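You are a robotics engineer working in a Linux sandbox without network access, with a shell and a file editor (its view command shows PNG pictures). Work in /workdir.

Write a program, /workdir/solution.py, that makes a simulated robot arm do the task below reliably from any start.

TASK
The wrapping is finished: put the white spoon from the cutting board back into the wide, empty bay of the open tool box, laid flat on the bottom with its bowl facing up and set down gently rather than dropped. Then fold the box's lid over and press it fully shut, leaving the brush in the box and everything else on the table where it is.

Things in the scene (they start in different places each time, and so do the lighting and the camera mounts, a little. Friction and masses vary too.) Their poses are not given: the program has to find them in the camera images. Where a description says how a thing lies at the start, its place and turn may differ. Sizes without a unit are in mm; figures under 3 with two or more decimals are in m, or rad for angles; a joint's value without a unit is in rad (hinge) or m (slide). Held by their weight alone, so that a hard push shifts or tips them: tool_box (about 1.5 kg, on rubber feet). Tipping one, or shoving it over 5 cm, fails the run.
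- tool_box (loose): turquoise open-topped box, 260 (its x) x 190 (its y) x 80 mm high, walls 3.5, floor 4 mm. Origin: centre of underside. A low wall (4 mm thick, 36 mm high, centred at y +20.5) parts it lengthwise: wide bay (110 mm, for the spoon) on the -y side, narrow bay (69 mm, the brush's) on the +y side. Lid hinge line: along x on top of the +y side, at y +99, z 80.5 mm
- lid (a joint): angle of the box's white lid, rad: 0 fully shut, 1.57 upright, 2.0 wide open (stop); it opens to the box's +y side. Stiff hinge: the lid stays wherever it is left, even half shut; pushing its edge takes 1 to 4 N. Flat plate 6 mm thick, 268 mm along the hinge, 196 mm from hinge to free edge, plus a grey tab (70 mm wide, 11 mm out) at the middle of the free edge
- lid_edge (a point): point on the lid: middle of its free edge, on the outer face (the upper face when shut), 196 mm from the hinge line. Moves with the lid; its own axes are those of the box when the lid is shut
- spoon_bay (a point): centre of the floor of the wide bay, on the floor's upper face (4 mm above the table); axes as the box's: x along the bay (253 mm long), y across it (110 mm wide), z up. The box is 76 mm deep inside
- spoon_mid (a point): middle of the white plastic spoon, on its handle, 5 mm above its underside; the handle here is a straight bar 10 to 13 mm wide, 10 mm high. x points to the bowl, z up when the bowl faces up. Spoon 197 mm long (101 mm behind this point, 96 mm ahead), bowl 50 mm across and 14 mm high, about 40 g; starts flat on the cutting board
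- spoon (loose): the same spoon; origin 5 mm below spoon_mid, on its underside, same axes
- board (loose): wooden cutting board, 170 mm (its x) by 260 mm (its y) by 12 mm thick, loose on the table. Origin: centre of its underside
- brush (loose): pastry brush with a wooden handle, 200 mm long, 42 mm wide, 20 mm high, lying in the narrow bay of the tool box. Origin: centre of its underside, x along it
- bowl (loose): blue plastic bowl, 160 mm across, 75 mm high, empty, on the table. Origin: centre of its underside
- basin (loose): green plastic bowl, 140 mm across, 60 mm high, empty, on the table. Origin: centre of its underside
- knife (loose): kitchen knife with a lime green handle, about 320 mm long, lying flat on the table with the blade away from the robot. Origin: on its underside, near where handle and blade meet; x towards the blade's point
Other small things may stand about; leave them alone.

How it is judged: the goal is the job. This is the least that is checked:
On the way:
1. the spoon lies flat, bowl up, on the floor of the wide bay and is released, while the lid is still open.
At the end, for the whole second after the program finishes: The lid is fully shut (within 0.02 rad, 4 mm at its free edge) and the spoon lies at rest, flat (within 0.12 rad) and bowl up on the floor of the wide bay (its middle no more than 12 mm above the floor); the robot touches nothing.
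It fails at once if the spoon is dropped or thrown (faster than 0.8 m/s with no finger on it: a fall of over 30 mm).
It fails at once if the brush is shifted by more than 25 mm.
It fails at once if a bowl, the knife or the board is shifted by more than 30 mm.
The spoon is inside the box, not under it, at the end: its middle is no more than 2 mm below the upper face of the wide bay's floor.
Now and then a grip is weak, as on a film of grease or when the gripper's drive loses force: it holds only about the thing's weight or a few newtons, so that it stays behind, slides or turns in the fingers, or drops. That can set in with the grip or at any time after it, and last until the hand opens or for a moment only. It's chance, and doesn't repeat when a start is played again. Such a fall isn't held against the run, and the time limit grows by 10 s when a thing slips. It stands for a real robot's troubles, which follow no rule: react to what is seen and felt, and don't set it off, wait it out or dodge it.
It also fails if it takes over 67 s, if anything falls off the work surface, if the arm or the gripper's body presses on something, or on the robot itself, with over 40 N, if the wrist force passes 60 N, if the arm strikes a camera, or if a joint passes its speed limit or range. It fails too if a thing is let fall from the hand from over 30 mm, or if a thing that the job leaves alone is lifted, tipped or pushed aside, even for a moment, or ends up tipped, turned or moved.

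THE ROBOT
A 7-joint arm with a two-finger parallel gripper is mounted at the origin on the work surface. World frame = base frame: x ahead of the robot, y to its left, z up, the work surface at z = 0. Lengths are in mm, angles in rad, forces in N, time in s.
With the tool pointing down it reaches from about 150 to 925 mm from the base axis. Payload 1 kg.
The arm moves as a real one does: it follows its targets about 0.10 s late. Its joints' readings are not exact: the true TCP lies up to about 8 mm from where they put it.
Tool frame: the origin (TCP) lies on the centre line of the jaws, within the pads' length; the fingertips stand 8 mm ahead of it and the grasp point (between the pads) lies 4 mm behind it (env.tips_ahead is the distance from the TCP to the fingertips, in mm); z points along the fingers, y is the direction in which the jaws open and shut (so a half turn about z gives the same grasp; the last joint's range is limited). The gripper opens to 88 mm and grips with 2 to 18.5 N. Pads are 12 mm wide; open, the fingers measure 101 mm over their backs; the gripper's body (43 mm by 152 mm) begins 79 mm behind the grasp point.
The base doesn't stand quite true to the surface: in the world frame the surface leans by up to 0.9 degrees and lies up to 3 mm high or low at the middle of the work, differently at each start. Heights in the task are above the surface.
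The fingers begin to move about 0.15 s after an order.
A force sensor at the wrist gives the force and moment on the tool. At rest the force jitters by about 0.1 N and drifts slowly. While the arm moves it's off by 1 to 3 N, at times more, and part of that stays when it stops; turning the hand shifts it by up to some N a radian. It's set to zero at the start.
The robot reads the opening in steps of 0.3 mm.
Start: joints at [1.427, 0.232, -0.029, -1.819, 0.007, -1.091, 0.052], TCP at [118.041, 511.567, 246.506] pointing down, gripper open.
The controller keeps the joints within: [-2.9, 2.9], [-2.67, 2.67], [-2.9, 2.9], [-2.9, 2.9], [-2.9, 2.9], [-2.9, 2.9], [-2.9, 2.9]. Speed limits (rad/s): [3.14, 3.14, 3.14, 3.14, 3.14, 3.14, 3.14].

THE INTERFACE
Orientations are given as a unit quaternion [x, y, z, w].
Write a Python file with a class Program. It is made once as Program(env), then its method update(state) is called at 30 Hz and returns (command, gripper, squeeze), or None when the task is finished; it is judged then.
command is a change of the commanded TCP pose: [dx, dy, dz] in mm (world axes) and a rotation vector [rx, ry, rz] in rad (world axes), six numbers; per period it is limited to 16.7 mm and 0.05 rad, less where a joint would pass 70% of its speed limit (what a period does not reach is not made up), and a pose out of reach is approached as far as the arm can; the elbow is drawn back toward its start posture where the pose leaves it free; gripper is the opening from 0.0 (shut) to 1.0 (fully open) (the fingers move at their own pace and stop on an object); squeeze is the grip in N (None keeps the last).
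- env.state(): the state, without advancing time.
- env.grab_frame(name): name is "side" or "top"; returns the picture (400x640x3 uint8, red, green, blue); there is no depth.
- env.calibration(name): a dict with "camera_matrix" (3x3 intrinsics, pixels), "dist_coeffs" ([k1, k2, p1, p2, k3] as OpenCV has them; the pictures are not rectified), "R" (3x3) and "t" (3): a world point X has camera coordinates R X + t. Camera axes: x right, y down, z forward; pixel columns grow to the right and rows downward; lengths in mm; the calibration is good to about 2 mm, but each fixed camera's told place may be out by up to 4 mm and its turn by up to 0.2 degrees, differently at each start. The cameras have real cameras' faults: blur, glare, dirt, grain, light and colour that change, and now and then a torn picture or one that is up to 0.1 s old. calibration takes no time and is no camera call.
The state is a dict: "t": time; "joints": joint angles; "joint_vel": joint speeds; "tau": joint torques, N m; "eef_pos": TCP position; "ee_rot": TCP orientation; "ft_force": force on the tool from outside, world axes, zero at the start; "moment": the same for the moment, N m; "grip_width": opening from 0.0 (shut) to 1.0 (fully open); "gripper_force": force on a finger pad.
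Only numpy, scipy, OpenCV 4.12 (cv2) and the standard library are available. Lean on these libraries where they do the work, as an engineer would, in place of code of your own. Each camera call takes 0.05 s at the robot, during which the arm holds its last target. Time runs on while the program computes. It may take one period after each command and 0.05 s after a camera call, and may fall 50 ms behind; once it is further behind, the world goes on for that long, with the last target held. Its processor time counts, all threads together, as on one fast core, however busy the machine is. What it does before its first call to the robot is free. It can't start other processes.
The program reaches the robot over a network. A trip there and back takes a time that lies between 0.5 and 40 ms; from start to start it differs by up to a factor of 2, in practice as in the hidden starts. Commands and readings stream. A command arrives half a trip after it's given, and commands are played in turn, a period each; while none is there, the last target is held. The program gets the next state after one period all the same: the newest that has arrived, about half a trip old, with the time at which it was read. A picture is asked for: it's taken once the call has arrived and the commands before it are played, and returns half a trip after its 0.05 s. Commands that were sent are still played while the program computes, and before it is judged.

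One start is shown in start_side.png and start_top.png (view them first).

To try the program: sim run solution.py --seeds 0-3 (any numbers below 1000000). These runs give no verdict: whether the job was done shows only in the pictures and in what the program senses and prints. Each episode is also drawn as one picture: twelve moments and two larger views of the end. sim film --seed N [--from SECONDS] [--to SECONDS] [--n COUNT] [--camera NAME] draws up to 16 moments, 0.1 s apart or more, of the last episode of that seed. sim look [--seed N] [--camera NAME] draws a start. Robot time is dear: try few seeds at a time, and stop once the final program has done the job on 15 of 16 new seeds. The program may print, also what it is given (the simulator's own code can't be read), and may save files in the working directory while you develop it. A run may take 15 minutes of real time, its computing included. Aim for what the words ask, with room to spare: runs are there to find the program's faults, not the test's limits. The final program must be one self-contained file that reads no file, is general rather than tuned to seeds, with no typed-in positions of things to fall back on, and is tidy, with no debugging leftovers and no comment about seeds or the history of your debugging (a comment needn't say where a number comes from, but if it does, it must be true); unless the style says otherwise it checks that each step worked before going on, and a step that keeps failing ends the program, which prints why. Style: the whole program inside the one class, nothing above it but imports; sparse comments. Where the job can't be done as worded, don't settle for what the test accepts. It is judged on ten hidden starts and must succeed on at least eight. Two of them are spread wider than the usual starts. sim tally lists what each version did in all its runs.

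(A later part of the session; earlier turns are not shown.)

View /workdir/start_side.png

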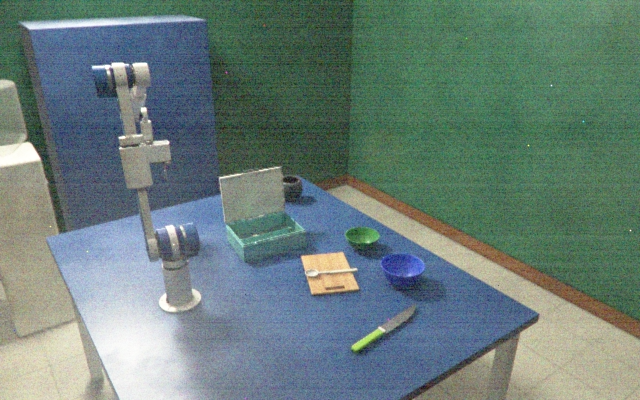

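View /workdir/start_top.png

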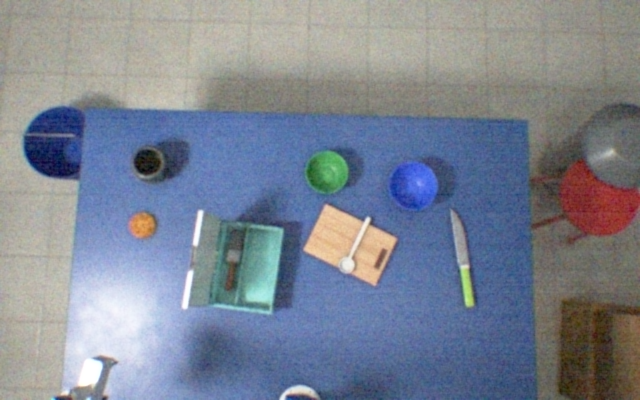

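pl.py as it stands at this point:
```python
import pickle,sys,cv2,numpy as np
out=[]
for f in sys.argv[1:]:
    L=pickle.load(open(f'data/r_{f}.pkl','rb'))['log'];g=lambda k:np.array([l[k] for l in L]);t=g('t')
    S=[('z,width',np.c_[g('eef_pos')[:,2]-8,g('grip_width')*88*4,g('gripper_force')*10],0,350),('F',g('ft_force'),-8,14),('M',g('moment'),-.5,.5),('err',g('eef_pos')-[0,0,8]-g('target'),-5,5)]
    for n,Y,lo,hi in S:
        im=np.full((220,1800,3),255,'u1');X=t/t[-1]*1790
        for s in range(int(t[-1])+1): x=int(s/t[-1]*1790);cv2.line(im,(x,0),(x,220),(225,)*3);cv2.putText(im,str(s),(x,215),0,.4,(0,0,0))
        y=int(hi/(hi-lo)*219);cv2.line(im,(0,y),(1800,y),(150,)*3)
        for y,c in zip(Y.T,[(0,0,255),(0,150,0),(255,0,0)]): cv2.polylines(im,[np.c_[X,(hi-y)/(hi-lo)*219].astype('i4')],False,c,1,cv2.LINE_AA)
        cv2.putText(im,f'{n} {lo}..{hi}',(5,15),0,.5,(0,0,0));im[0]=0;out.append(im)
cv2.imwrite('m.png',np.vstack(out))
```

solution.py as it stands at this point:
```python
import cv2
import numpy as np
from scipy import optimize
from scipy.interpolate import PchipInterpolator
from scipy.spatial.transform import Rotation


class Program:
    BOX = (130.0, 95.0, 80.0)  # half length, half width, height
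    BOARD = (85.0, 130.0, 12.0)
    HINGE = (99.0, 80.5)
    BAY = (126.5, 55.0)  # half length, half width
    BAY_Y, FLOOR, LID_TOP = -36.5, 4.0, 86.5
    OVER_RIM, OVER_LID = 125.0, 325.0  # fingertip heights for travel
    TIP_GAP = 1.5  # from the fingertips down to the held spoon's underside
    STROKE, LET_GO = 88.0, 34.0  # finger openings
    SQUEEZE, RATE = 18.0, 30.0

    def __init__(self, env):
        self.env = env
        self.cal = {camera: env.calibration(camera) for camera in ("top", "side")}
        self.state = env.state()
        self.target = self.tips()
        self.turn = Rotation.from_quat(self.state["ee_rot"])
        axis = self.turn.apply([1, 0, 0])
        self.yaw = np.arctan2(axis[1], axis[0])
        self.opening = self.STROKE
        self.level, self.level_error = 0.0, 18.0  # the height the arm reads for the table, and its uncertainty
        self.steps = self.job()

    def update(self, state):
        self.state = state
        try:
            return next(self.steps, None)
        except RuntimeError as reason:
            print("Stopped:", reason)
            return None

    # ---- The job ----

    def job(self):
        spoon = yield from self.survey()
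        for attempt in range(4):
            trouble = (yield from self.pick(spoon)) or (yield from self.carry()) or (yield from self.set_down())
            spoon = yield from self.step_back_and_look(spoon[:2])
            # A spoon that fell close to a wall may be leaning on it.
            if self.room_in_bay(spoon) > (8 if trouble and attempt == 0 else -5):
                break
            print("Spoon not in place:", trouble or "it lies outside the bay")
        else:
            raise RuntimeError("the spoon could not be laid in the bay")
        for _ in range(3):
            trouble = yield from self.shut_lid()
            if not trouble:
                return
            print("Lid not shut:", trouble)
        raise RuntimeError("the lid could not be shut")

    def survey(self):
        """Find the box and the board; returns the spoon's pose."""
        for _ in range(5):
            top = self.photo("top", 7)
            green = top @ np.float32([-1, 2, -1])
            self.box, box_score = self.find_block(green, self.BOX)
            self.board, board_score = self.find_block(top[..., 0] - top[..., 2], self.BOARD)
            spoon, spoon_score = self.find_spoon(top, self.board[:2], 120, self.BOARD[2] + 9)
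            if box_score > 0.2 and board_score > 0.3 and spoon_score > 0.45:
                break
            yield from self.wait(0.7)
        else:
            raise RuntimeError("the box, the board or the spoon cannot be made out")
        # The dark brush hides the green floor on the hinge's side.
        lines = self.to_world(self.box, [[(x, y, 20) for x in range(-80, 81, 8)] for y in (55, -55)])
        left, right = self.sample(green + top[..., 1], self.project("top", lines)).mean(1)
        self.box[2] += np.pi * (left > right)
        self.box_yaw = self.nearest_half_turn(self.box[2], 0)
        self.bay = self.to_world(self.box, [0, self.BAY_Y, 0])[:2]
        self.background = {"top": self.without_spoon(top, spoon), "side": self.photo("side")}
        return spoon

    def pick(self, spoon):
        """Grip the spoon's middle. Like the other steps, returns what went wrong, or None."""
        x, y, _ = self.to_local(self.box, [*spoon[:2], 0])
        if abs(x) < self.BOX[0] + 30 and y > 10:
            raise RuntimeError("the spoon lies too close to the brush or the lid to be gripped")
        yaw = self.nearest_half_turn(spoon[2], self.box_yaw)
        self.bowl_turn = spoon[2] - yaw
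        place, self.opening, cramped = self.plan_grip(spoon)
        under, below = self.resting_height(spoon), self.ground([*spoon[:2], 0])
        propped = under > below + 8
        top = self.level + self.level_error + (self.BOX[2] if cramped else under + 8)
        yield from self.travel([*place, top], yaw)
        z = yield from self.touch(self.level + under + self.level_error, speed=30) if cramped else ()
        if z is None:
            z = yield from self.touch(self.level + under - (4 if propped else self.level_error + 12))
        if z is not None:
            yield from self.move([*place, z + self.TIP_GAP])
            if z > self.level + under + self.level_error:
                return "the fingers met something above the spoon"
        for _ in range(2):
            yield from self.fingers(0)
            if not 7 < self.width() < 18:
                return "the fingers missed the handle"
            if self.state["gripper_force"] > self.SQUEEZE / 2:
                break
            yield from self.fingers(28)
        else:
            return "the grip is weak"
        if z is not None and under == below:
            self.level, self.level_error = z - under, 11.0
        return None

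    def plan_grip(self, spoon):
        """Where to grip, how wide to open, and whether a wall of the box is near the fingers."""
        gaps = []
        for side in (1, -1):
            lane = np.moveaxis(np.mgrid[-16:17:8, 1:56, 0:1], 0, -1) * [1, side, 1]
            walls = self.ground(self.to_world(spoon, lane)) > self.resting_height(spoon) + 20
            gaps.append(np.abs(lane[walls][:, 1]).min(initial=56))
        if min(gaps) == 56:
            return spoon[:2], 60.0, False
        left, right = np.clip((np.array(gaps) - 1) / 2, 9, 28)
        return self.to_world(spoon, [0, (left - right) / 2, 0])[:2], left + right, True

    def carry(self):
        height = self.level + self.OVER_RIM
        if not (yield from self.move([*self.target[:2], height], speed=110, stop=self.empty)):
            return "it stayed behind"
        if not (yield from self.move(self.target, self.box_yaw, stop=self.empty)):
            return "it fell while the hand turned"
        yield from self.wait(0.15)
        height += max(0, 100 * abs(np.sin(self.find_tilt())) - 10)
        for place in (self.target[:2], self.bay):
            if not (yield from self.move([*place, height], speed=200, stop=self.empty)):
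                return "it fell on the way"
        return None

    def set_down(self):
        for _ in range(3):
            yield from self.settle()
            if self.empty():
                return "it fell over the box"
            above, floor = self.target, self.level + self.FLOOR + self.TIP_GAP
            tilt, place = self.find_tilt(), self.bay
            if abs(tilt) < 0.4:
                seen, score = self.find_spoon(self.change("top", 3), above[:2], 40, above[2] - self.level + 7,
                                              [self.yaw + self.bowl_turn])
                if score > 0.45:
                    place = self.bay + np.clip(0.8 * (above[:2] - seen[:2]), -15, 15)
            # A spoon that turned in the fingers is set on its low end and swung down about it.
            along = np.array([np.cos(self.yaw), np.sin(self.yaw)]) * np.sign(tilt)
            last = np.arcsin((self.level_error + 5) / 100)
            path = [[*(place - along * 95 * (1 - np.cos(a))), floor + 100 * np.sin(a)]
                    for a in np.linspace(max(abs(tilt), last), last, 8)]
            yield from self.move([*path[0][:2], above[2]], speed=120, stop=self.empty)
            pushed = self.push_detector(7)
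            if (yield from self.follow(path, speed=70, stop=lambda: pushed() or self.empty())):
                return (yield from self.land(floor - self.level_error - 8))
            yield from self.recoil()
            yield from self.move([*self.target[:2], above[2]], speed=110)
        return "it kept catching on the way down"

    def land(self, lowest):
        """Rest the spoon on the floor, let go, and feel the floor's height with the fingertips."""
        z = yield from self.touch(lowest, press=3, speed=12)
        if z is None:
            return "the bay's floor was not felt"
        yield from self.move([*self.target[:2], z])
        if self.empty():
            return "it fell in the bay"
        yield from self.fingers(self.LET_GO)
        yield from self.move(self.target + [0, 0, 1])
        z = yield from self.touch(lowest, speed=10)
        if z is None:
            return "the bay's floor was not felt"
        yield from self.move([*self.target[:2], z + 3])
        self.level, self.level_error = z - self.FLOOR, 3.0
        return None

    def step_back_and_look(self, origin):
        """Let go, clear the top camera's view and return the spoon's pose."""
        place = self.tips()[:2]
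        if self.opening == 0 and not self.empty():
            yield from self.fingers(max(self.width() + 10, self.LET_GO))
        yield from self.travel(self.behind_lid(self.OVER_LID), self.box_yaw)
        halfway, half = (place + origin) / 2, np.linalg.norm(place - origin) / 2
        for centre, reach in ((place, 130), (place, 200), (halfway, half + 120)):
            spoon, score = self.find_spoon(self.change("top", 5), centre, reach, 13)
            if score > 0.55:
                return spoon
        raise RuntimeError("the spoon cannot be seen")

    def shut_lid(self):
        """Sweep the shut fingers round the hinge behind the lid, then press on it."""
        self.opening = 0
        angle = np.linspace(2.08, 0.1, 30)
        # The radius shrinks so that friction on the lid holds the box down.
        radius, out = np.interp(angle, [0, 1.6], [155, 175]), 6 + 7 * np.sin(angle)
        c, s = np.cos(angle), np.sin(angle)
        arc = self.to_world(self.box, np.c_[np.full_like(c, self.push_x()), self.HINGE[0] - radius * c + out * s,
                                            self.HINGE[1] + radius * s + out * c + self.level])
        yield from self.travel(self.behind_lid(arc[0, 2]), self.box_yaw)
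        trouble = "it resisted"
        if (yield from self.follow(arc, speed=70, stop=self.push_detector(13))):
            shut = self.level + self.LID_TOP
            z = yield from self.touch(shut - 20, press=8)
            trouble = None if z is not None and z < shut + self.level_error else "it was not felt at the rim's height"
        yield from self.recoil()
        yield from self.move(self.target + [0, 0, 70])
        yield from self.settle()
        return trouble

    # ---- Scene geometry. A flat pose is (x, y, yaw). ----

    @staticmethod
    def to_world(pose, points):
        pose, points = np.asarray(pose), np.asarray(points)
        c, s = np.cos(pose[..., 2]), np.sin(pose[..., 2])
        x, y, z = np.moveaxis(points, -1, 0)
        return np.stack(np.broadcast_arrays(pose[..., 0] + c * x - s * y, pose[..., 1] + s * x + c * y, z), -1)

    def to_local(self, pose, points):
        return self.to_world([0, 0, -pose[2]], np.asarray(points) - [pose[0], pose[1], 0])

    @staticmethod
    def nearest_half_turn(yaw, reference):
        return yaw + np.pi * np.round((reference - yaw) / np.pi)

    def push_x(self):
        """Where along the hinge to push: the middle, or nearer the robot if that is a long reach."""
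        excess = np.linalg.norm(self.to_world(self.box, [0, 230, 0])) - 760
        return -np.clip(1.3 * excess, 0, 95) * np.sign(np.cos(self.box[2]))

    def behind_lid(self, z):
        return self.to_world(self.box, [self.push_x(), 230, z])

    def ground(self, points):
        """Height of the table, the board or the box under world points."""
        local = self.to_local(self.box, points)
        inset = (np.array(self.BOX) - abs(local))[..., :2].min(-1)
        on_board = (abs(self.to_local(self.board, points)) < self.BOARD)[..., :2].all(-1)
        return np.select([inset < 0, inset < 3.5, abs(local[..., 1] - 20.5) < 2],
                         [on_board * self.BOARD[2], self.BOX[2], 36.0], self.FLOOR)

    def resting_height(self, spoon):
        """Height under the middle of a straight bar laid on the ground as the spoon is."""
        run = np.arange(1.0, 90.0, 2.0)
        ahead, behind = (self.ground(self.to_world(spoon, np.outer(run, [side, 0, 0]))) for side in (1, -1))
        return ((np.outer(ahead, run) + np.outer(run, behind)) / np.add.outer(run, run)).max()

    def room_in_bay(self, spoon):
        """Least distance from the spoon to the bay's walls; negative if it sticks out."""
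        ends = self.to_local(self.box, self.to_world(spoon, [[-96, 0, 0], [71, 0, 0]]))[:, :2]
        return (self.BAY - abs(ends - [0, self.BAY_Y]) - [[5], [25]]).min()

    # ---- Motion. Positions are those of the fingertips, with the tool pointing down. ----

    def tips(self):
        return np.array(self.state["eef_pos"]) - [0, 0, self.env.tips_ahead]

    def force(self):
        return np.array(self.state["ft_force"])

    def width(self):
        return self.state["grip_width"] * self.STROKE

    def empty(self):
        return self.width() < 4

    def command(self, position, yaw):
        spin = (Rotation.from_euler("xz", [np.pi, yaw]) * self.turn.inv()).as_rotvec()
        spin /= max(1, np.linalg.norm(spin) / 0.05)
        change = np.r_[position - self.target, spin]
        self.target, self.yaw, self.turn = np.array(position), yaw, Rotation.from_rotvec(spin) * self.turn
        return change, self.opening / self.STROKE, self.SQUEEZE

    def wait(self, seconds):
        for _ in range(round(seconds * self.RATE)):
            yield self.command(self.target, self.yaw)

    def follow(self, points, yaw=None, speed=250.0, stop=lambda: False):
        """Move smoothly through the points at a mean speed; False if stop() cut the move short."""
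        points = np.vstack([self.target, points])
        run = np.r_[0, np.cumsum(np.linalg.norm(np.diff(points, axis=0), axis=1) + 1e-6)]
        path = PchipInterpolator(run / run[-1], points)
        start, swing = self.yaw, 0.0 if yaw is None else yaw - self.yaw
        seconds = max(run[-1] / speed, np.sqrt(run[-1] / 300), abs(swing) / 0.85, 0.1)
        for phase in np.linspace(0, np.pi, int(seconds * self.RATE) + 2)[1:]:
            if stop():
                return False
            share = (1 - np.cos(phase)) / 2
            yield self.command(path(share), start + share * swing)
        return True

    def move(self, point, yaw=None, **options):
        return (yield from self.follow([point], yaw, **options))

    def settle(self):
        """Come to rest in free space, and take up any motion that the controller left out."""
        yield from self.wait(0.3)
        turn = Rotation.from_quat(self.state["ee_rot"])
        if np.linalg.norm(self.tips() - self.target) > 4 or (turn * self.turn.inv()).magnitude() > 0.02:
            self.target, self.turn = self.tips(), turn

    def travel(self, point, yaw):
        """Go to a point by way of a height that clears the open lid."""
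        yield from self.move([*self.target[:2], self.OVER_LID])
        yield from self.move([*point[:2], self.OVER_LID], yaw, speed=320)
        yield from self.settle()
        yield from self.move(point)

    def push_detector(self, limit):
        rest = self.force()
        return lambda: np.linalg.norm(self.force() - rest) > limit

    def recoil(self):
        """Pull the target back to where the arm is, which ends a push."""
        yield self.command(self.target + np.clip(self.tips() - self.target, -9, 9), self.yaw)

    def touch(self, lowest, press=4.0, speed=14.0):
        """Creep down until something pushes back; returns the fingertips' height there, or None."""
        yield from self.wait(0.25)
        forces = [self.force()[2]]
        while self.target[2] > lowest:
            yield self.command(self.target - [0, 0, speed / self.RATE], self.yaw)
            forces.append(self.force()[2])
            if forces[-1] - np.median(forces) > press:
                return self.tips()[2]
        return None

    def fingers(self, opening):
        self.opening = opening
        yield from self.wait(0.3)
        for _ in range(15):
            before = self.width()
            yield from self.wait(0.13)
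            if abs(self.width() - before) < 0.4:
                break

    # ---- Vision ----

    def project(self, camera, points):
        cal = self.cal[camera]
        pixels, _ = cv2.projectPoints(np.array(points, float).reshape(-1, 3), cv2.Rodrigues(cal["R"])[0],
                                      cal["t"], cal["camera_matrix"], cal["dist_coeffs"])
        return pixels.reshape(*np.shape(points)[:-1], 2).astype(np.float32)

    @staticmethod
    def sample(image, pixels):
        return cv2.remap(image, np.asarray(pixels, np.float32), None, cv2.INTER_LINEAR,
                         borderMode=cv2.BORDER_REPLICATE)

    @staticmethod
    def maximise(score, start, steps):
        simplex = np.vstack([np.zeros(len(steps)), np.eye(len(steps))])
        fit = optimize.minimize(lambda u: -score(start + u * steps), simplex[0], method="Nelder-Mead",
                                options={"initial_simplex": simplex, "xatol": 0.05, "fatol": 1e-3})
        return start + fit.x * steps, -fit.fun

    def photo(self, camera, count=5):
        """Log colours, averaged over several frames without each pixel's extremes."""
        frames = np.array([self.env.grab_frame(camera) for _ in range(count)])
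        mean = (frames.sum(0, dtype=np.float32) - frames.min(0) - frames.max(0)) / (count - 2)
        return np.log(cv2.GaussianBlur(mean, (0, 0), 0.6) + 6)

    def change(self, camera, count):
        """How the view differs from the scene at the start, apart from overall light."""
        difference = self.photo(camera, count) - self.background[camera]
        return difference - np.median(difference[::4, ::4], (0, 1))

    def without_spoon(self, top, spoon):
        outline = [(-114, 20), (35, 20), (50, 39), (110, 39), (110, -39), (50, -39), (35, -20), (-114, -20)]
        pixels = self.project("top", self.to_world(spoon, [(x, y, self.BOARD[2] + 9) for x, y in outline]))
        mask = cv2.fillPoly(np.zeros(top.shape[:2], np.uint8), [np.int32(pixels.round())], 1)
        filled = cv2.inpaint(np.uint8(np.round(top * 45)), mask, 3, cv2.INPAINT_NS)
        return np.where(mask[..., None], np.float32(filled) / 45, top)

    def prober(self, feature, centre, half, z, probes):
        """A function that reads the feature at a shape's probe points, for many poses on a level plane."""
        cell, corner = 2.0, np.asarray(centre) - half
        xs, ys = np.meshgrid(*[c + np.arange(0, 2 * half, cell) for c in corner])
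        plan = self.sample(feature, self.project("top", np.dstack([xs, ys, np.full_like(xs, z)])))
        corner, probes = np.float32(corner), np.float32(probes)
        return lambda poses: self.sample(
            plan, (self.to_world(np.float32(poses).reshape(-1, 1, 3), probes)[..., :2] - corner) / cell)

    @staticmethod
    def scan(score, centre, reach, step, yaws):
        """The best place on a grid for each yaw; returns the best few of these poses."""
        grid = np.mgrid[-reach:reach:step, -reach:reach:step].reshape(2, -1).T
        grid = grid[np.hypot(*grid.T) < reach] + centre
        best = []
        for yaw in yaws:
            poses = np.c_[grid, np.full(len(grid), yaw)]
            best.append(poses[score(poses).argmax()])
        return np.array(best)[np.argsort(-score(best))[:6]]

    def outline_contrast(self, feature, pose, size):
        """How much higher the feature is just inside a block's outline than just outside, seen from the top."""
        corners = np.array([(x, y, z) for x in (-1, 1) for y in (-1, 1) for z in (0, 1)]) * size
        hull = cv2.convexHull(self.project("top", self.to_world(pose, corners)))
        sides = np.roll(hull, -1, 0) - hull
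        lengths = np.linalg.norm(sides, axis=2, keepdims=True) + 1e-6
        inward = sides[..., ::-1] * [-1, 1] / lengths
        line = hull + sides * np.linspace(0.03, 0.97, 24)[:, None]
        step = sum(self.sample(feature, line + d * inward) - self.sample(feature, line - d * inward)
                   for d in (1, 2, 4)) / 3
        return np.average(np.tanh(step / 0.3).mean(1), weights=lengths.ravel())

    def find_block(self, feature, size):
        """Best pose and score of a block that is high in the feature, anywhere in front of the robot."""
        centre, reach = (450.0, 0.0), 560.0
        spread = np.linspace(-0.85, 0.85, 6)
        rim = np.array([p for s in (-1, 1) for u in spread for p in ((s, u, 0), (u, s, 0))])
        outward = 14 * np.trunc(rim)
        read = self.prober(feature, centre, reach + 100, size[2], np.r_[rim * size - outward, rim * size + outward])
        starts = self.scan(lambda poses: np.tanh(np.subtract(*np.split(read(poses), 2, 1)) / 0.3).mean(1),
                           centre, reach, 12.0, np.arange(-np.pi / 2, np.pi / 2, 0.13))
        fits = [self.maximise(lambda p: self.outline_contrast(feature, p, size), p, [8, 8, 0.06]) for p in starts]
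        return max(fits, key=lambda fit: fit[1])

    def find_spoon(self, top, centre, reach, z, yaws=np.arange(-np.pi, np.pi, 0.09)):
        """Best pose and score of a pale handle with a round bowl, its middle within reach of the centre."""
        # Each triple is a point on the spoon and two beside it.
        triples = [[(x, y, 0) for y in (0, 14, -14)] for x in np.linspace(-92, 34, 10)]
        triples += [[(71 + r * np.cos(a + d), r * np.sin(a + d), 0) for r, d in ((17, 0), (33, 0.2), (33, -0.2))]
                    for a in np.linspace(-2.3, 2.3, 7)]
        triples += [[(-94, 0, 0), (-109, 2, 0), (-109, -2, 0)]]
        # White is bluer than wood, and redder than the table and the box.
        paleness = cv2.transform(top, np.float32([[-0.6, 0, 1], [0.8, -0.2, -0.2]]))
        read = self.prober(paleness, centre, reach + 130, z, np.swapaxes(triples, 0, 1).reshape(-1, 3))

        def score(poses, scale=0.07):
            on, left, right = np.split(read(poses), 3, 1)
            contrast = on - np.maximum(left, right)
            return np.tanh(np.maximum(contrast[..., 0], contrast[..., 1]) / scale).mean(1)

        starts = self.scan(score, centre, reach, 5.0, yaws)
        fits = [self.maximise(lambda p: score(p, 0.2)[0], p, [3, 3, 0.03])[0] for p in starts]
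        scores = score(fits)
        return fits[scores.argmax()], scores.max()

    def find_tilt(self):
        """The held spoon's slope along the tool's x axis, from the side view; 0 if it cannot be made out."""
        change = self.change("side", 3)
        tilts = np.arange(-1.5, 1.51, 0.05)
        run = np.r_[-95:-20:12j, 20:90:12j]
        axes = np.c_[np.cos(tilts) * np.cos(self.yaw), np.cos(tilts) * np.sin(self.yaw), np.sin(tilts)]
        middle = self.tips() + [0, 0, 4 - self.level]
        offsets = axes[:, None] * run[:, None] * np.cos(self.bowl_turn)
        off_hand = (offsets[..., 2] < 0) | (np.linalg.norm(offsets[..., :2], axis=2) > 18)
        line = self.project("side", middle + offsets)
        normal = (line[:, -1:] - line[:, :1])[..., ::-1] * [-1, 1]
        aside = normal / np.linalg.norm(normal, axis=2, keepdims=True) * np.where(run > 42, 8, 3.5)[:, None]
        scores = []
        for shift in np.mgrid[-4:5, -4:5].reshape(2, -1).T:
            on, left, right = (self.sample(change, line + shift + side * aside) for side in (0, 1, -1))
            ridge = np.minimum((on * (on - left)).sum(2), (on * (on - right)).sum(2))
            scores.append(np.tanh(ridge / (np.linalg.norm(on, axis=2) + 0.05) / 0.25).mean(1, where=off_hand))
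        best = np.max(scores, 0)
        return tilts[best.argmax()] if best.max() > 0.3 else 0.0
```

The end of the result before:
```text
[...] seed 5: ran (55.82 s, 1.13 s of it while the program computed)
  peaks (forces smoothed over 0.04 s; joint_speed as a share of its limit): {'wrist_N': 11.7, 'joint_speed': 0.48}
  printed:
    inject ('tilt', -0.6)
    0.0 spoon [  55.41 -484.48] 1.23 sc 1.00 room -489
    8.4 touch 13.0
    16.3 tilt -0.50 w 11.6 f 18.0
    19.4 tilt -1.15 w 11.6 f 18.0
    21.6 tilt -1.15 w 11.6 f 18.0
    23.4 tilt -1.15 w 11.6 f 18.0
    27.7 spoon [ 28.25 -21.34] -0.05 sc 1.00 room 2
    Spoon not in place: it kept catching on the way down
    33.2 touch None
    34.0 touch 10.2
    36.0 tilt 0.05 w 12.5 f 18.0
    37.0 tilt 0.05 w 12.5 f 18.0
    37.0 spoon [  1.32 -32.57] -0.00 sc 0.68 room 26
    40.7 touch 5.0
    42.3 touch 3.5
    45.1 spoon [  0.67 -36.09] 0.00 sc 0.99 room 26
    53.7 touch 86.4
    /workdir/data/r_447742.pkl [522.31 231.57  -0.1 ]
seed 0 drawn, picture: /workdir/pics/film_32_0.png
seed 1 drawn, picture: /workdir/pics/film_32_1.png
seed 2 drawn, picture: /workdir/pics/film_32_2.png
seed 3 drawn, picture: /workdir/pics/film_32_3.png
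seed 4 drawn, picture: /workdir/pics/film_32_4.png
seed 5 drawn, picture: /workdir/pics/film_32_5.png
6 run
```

```bash
cd /workdir; python - <<'E'
import pickle,cv2,numpy as np
T=[]
for f,ts in ((447742,(16,24)),(310996,(14,18)),(104426,(16,17)),(589348,(15,16)),(457759,(14,15))):
    d=pickle.load(open(f'data/r_{f}.pkl','rb'))
    for p in d['pics'][2:]:
        if not ts[0]<p['t']<ts[1]: continue
        P=p['state']['eef_pos'] if p['cam']=='side' else np.r_[d['box'][:2]-[0,80],0]
        c=d['cal'][p['cam']];u,v=cv2.projectPoints(P[None],cv2.Rodrigues(c['R'])[0],c['t'],c['camera_matrix'],c['dist_coeffs'])[0].ravel().astype(int)
        im=p['im'].astype('f4');df=im-d['background'][p['cam']]
        for a in (np.exp(im),128+df*128): T.append(cv2.resize(a[v-50:v+50,u-50:u+50],None,fx=3,fy=3,interpolation=cv2.INTER_CUBIC))
cv2.imwrite('m2.png',np.vstack([np.hstack(T[i:i+6]) for i in (0,6,12)])[...,::-1].clip(0,255).astype('u1'))
E
python pl.py 447742; sim film --seed 5 --from 18.5 --to 26 --n 12 --camera side;  sim film --seed 1 --from 12 --to 23 --n 4 --camera top
```

View /workdir/m2.png

View /workdir/m.png

```text
picture: /workdir/pics/part_3_5.png
picture: /workdir/pics/part_4_1.png
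```

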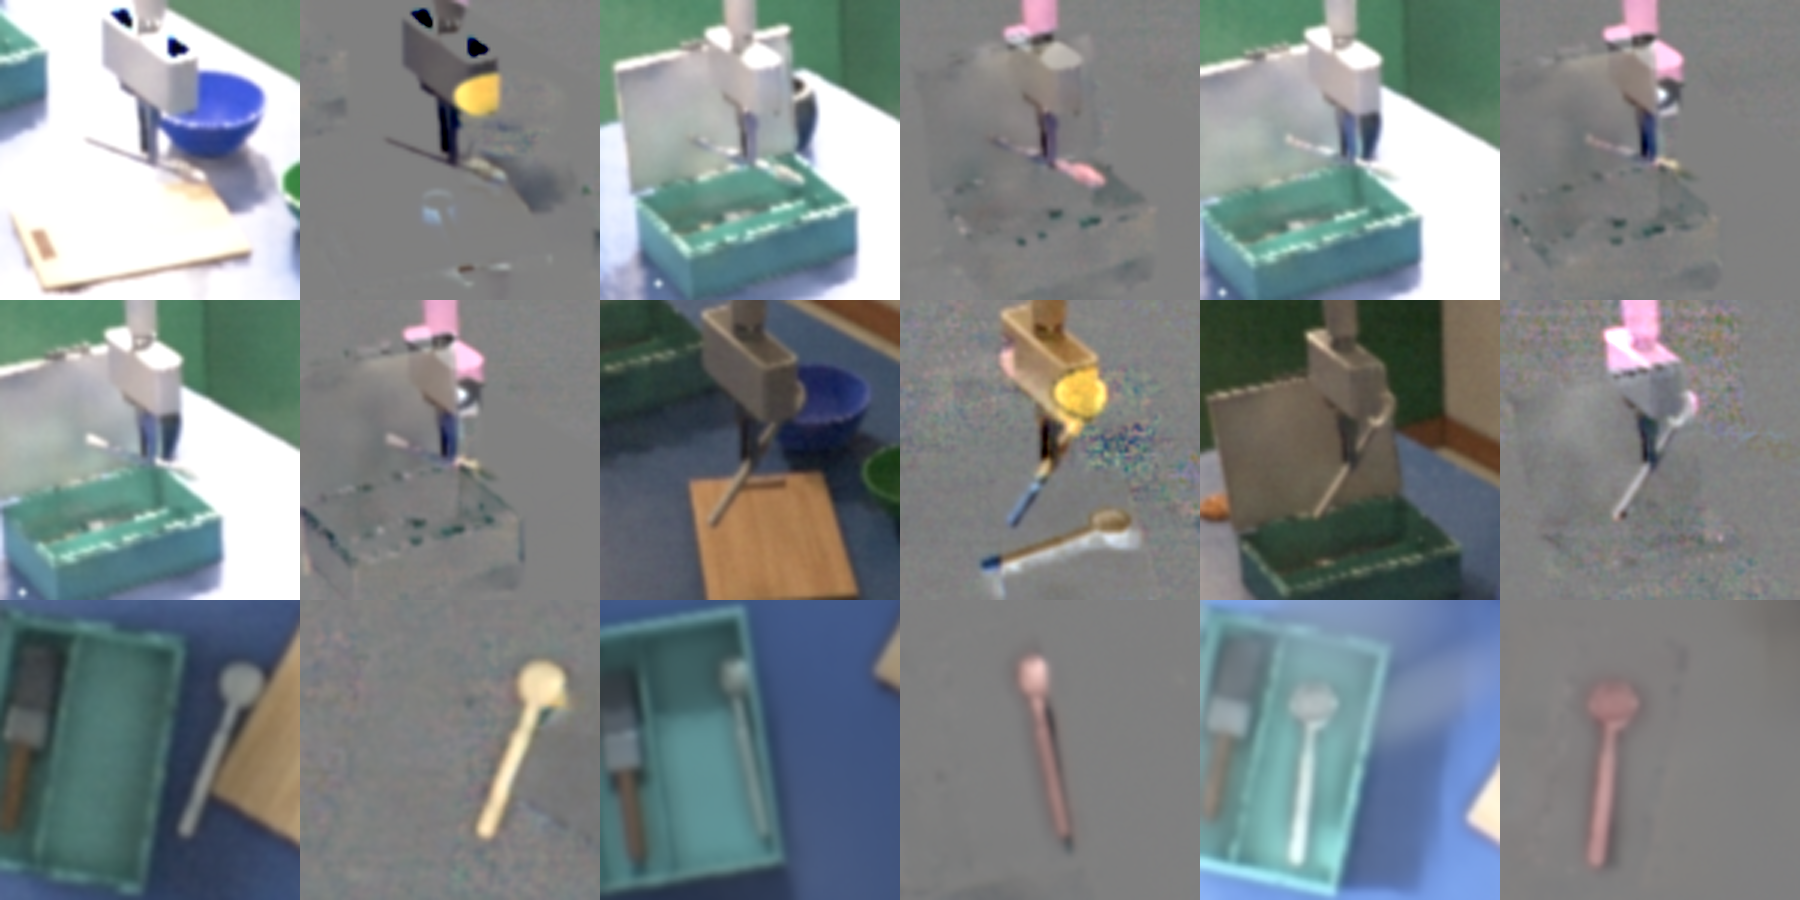

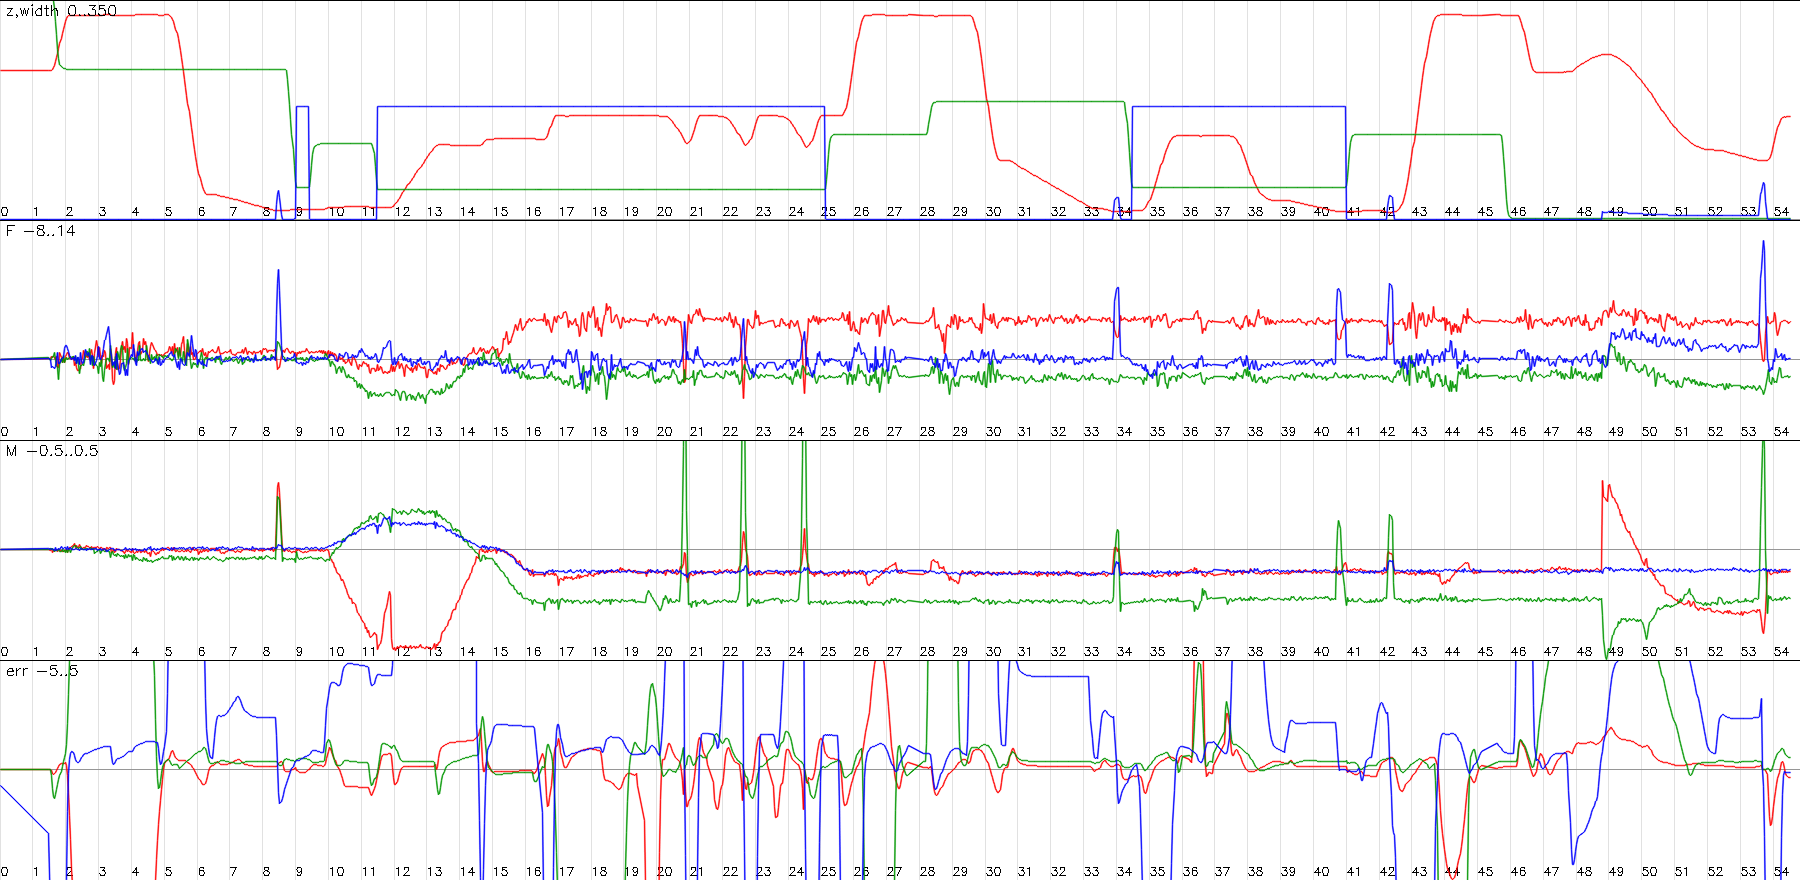

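```bash
cd /workdir; python - <<'E'
s=open('solution.py').read()
def rep(a,b):
    global s
    assert s.count(a)==1,a
    s=s.replace(a,b)
def between(a,b,new):
    global s
    s=s[:s.index(a)]+new+s[s.index(b):]
between("    def job(self)","        for _ in range(3):\n            trouble = yield from self.shut","""    def job(self):
        spoon = yield from self.survey()
        for _ in range(4):
            trouble = (yield from self.pick(spoon)) or (yield from self.carry()) or (yield from self.set_down())
            if trouble:
                print("Trouble with the spoon:", trouble)
            spoon = yield from self.step_back_and_look(spoon[:2])
            # A spoon that fell close to a wall may be leaning on it.
            if self.room_in_bay(spoon) > (5 if trouble else -3):
                break
        else:
            raise RuntimeError("the spoon could not be laid flat in the bay")
""")
between("    def pick(self","    def step_back_and_look",'''    def pick(self, spoon):
        """Grip the spoon's handle. Like the other steps, returns what went wrong, or None."""
        x, y, _ = self.to_local(self.box, [*spoon[:2], 0])
        if abs(x) < self.BOX[0] + 30 and y > 10:
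            raise RuntimeError("the spoon lies too close to the brush or the lid to be gripped")
        yaw = self.nearest_half_turn(spoon[2], self.box_yaw)
        self.bowl_turn = spoon[2] - yaw
        under = self.resting_height(spoon)
        air = under - self.ground([*spoon[:2], 0])
        self.grip_at, gaps = self.choose_grip(spoon, under)
        left, right = np.clip(gaps / 2, 9, 30)
        place, self.opening = self.to_world(spoon, [self.grip_at, (left - right) / 2, 0])[:2], left + right
        highest = self.level + under + self.level_error
        if (abs(self.to_local(self.box, [*place, 0])) < np.add(self.BOX, 55)).all():
            yield from self.travel([*place, self.level + self.BOX[2] + self.level_error], yaw)
            z = yield from self.touch(highest, speed=30)
        else:
            yield from self.travel([*place, highest + 8], yaw)
            z = None
        if z is None:
            z = yield from self.touch(self.level + under - (4 if air > 12 else self.level_error + 12))
        if z is not None:
            yield from self.move([*place, z + self.TIP_GAP])
            if z > highest:
                return "the fingers met something above it"
            if air < 0.1:
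                self.level, self.level_error = z - under, 11.0
        return (yield from self.grip())

    def choose_grip(self, spoon, under):
        """The roomiest spot on the handle near its middle, and the free width left and right of it."""
        options = []
        for along in (0, -15, 15, -30, 30, -45):
            lane = np.moveaxis(np.mgrid[along - 14:along + 15:7, 1:61, 0:1], 0, -1)
            blocked = [self.ground(self.to_world(spoon, lane * [1, side, 1])) > under + 5 for side in (1, -1)]
            options.append((along, np.array([lane[side][:, 1].min(initial=60) for side in blocked])))
        return max(options, key=lambda option: min(*option[1], 36) - abs(option[0]) / 5)

    def grip(self):
        for _ in range(2):
            yield from self.fingers(0)
            on_handle = 7 < self.width() < 18
            if on_handle and self.state["gripper_force"] > self.SQUEEZE / 2:
                return None
            yield from self.fingers(max(self.LET_GO, self.width() + 10))
            if not on_handle:
                return "the fingers missed its handle"
        return "the grip is weak"

    def middle_to_hand(self):
        return self.to_world([0, 0, self.yaw + self.bowl_turn], [self.grip_at, 0, 0])[:2]

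    def carry(self):
        height = self.level + self.OVER_RIM
        yield from self.move([*self.target[:2], height], speed=110, stop=self.empty)
        yield from self.move(self.target, self.box_yaw, stop=self.empty)
        yield from self.wait(0.15)
        if self.empty():
            return "it slipped out as it was lifted"
        height += max(0, 100 * abs(np.sin(self.find_tilt())) - 10)
        for place in (self.target[:2], self.bay + self.middle_to_hand()):
            yield from self.move([*place, height], speed=200, stop=self.empty)
        return "it slipped out on the way" if self.empty() else None

    def set_down(self):
        above, floor = self.target, self.level + self.FLOOR + self.TIP_GAP
        for _ in range(3):
            yield from self.settle()
            if self.empty():
                return "it slipped out over the box"
            tilt, place = self.find_tilt(), above[:2]
            if abs(tilt) < 0.4:
                seen, score = self.find_spoon(self.change("top", 3), self.bay, 40, above[2] - self.level + 7,
                                              [self.yaw + self.bowl_turn])
                if score > 0.45:
                    place = place + np.clip(0.8 * (self.bay - seen[:2]), -15, 15)
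            # A spoon that turned in the fingers is set on its low end and swung down about it.
            uphill = np.array([np.cos(self.yaw), np.sin(self.yaw)]) * np.sign(tilt)
            last = np.arcsin((self.level_error + 5) / 100)
            path = [[*(place - uphill * 85 * (1 - np.cos(a))), floor + 100 * np.sin(a)]
                    for a in np.linspace(max(abs(tilt), last), last, 8)]
            yield from self.move([*path[0][:2], above[2]], speed=120, stop=self.empty)
            pushed = self.push_detector(7)
            if (yield from self.follow(path, speed=70, stop=lambda: pushed() or self.empty())):
                return (yield from self.land(floor - self.level_error - 12))
            yield from self.recoil()
            yield from self.follow([[*self.target[:2], above[2]], above], speed=110, stop=self.empty)
        raise RuntimeError("the spoon keeps catching on its way into the bay")

    def land(self, lowest):
        """Rest the spoon on the floor, let go, and feel the floor's height with the fingertips."""
        yield from self.feel_floor(lowest, 0)
        if self.empty():
            return "it slipped out in the bay"
        yield from self.fingers(self.LET_GO)
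        yield from self.move(self.target + [0, 0, 1])
        z = yield from self.feel_floor(lowest, 3)
        self.level, self.level_error = z - self.FLOOR, 3.0
        return None

    def feel_floor(self, lowest, back_off):
        z = yield from self.touch(lowest, press=3, speed=11)
        if z is None:
            raise RuntimeError("the bay's floor cannot be felt")
        yield from self.move([*self.target[:2], z + back_off])
        return z

''')
rep('''        if self.opening == 0 and not self.empty():
            yield from self.fingers(max(self.width() + 10, self.LET_GO))
''','')
rep('"""Let go, clear the top','"""Clear the top')
between("        offsets = axes[:, None]","        normal = (line[:, -1:]","""        line = self.project("side", middle + axes[:, None] * (run[:, None] - self.grip_at) * np.cos(self.bowl_turn))
        hand = np.int32(self.project("side", middle + [[0, 0, 25], [0, 0, 200]]))
        off_hand = cv2.polylines(np.ones(change.shape[:2], np.float32), [hand], False, 0, 15)
""")
rep('''            scores.append(np.tanh(ridge / (np.linalg.norm(on, axis=2) + 0.05) / 0.25).mean(1, where=off_hand))
''','''            ridge = np.tanh(ridge.clip(0) / (np.linalg.norm(on, axis=2) + 0.05) / 0.2)
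            scores.append((ridge * self.sample(off_hand, line + shift)).mean(1))
''')
rep("best.max() > 0.3","best.max() > 0.22")
open('solution.py','w').write(s)
E
cat > off3.py <<'E'
import pickle,glob,numpy as np
src=open('solution.py').read().replace("        return tilts[best.argmax()] if","        k=best.argmax();print('%.2f/%.2f/%.2f'%(tilts[k],best[k],best[abs(tilts-tilts[k])>.5].max()),end='  ')\n        return tilts[best.argmax()] if")
exec(src)
for f in glob.glob('data/r_*'):
    d=pickle.load(open(f,'rb'));print(f,end=' ')
    for q in d['pics'][2:]:
        if q['cam']!='side':continue
        p=Program.__new__(Program);p.cal=d['cal'];p.background=d['background'];p.photo=lambda *a:q['im'].astype('f4');p.state=q['state'];p.yaw=q['yaw'];p.level=q['level'];p.bowl_turn=q['bowl_turn'];p.grip_at=0
        p.env=type('E',(),{'tips_ahead':8});p.find_tilt()
    print()
E
python off3.py; sim film --seed 0 --from 11.5 --to 14.3 --n 4 --camera top
```

```text
data/r_589348.pkl -0.05/0.82/0.28  
data/r_310996.pkl 0.85/0.59/0.50  0.80/0.78/0.24  
data/r_159484.pkl 0.00/0.87/0.43  0.00/0.89/0.46  
data/r_447742.pkl -0.45/0.70/0.39  -0.55/0.66/0.32  -0.55/0.61/0.33  -0.55/0.50/0.34  0.05/0.76/0.47  -0.05/0.81/0.54  
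data/r_104426.pkl 0.00/0.87/0.45  
data/r_350115.pkl -0.05/0.72/0.52  -0.10/0.66/0.48  
data/r_520696.pkl 0.05/0.93/0.42  0.05/0.93/0.45  0.05/0.98/0.52  
data/r_498312.pkl -0.10/0.94/0.27  -0.10/0.97/0.46  
data/r_365909.pkl 0.05/0.92/0.32  0.10/0.94/0.47  
data/r_600990.pkl 0.00/0.86/0.43  0.00/0.84/0.49  
data/r_457759.pkl 0.05/0.95/0.28  
data/r_120553.pkl 0.00/0.85/0.41  -0.05/0.83/0.35  
picture: /workdir/pics/part_5_0.png
```

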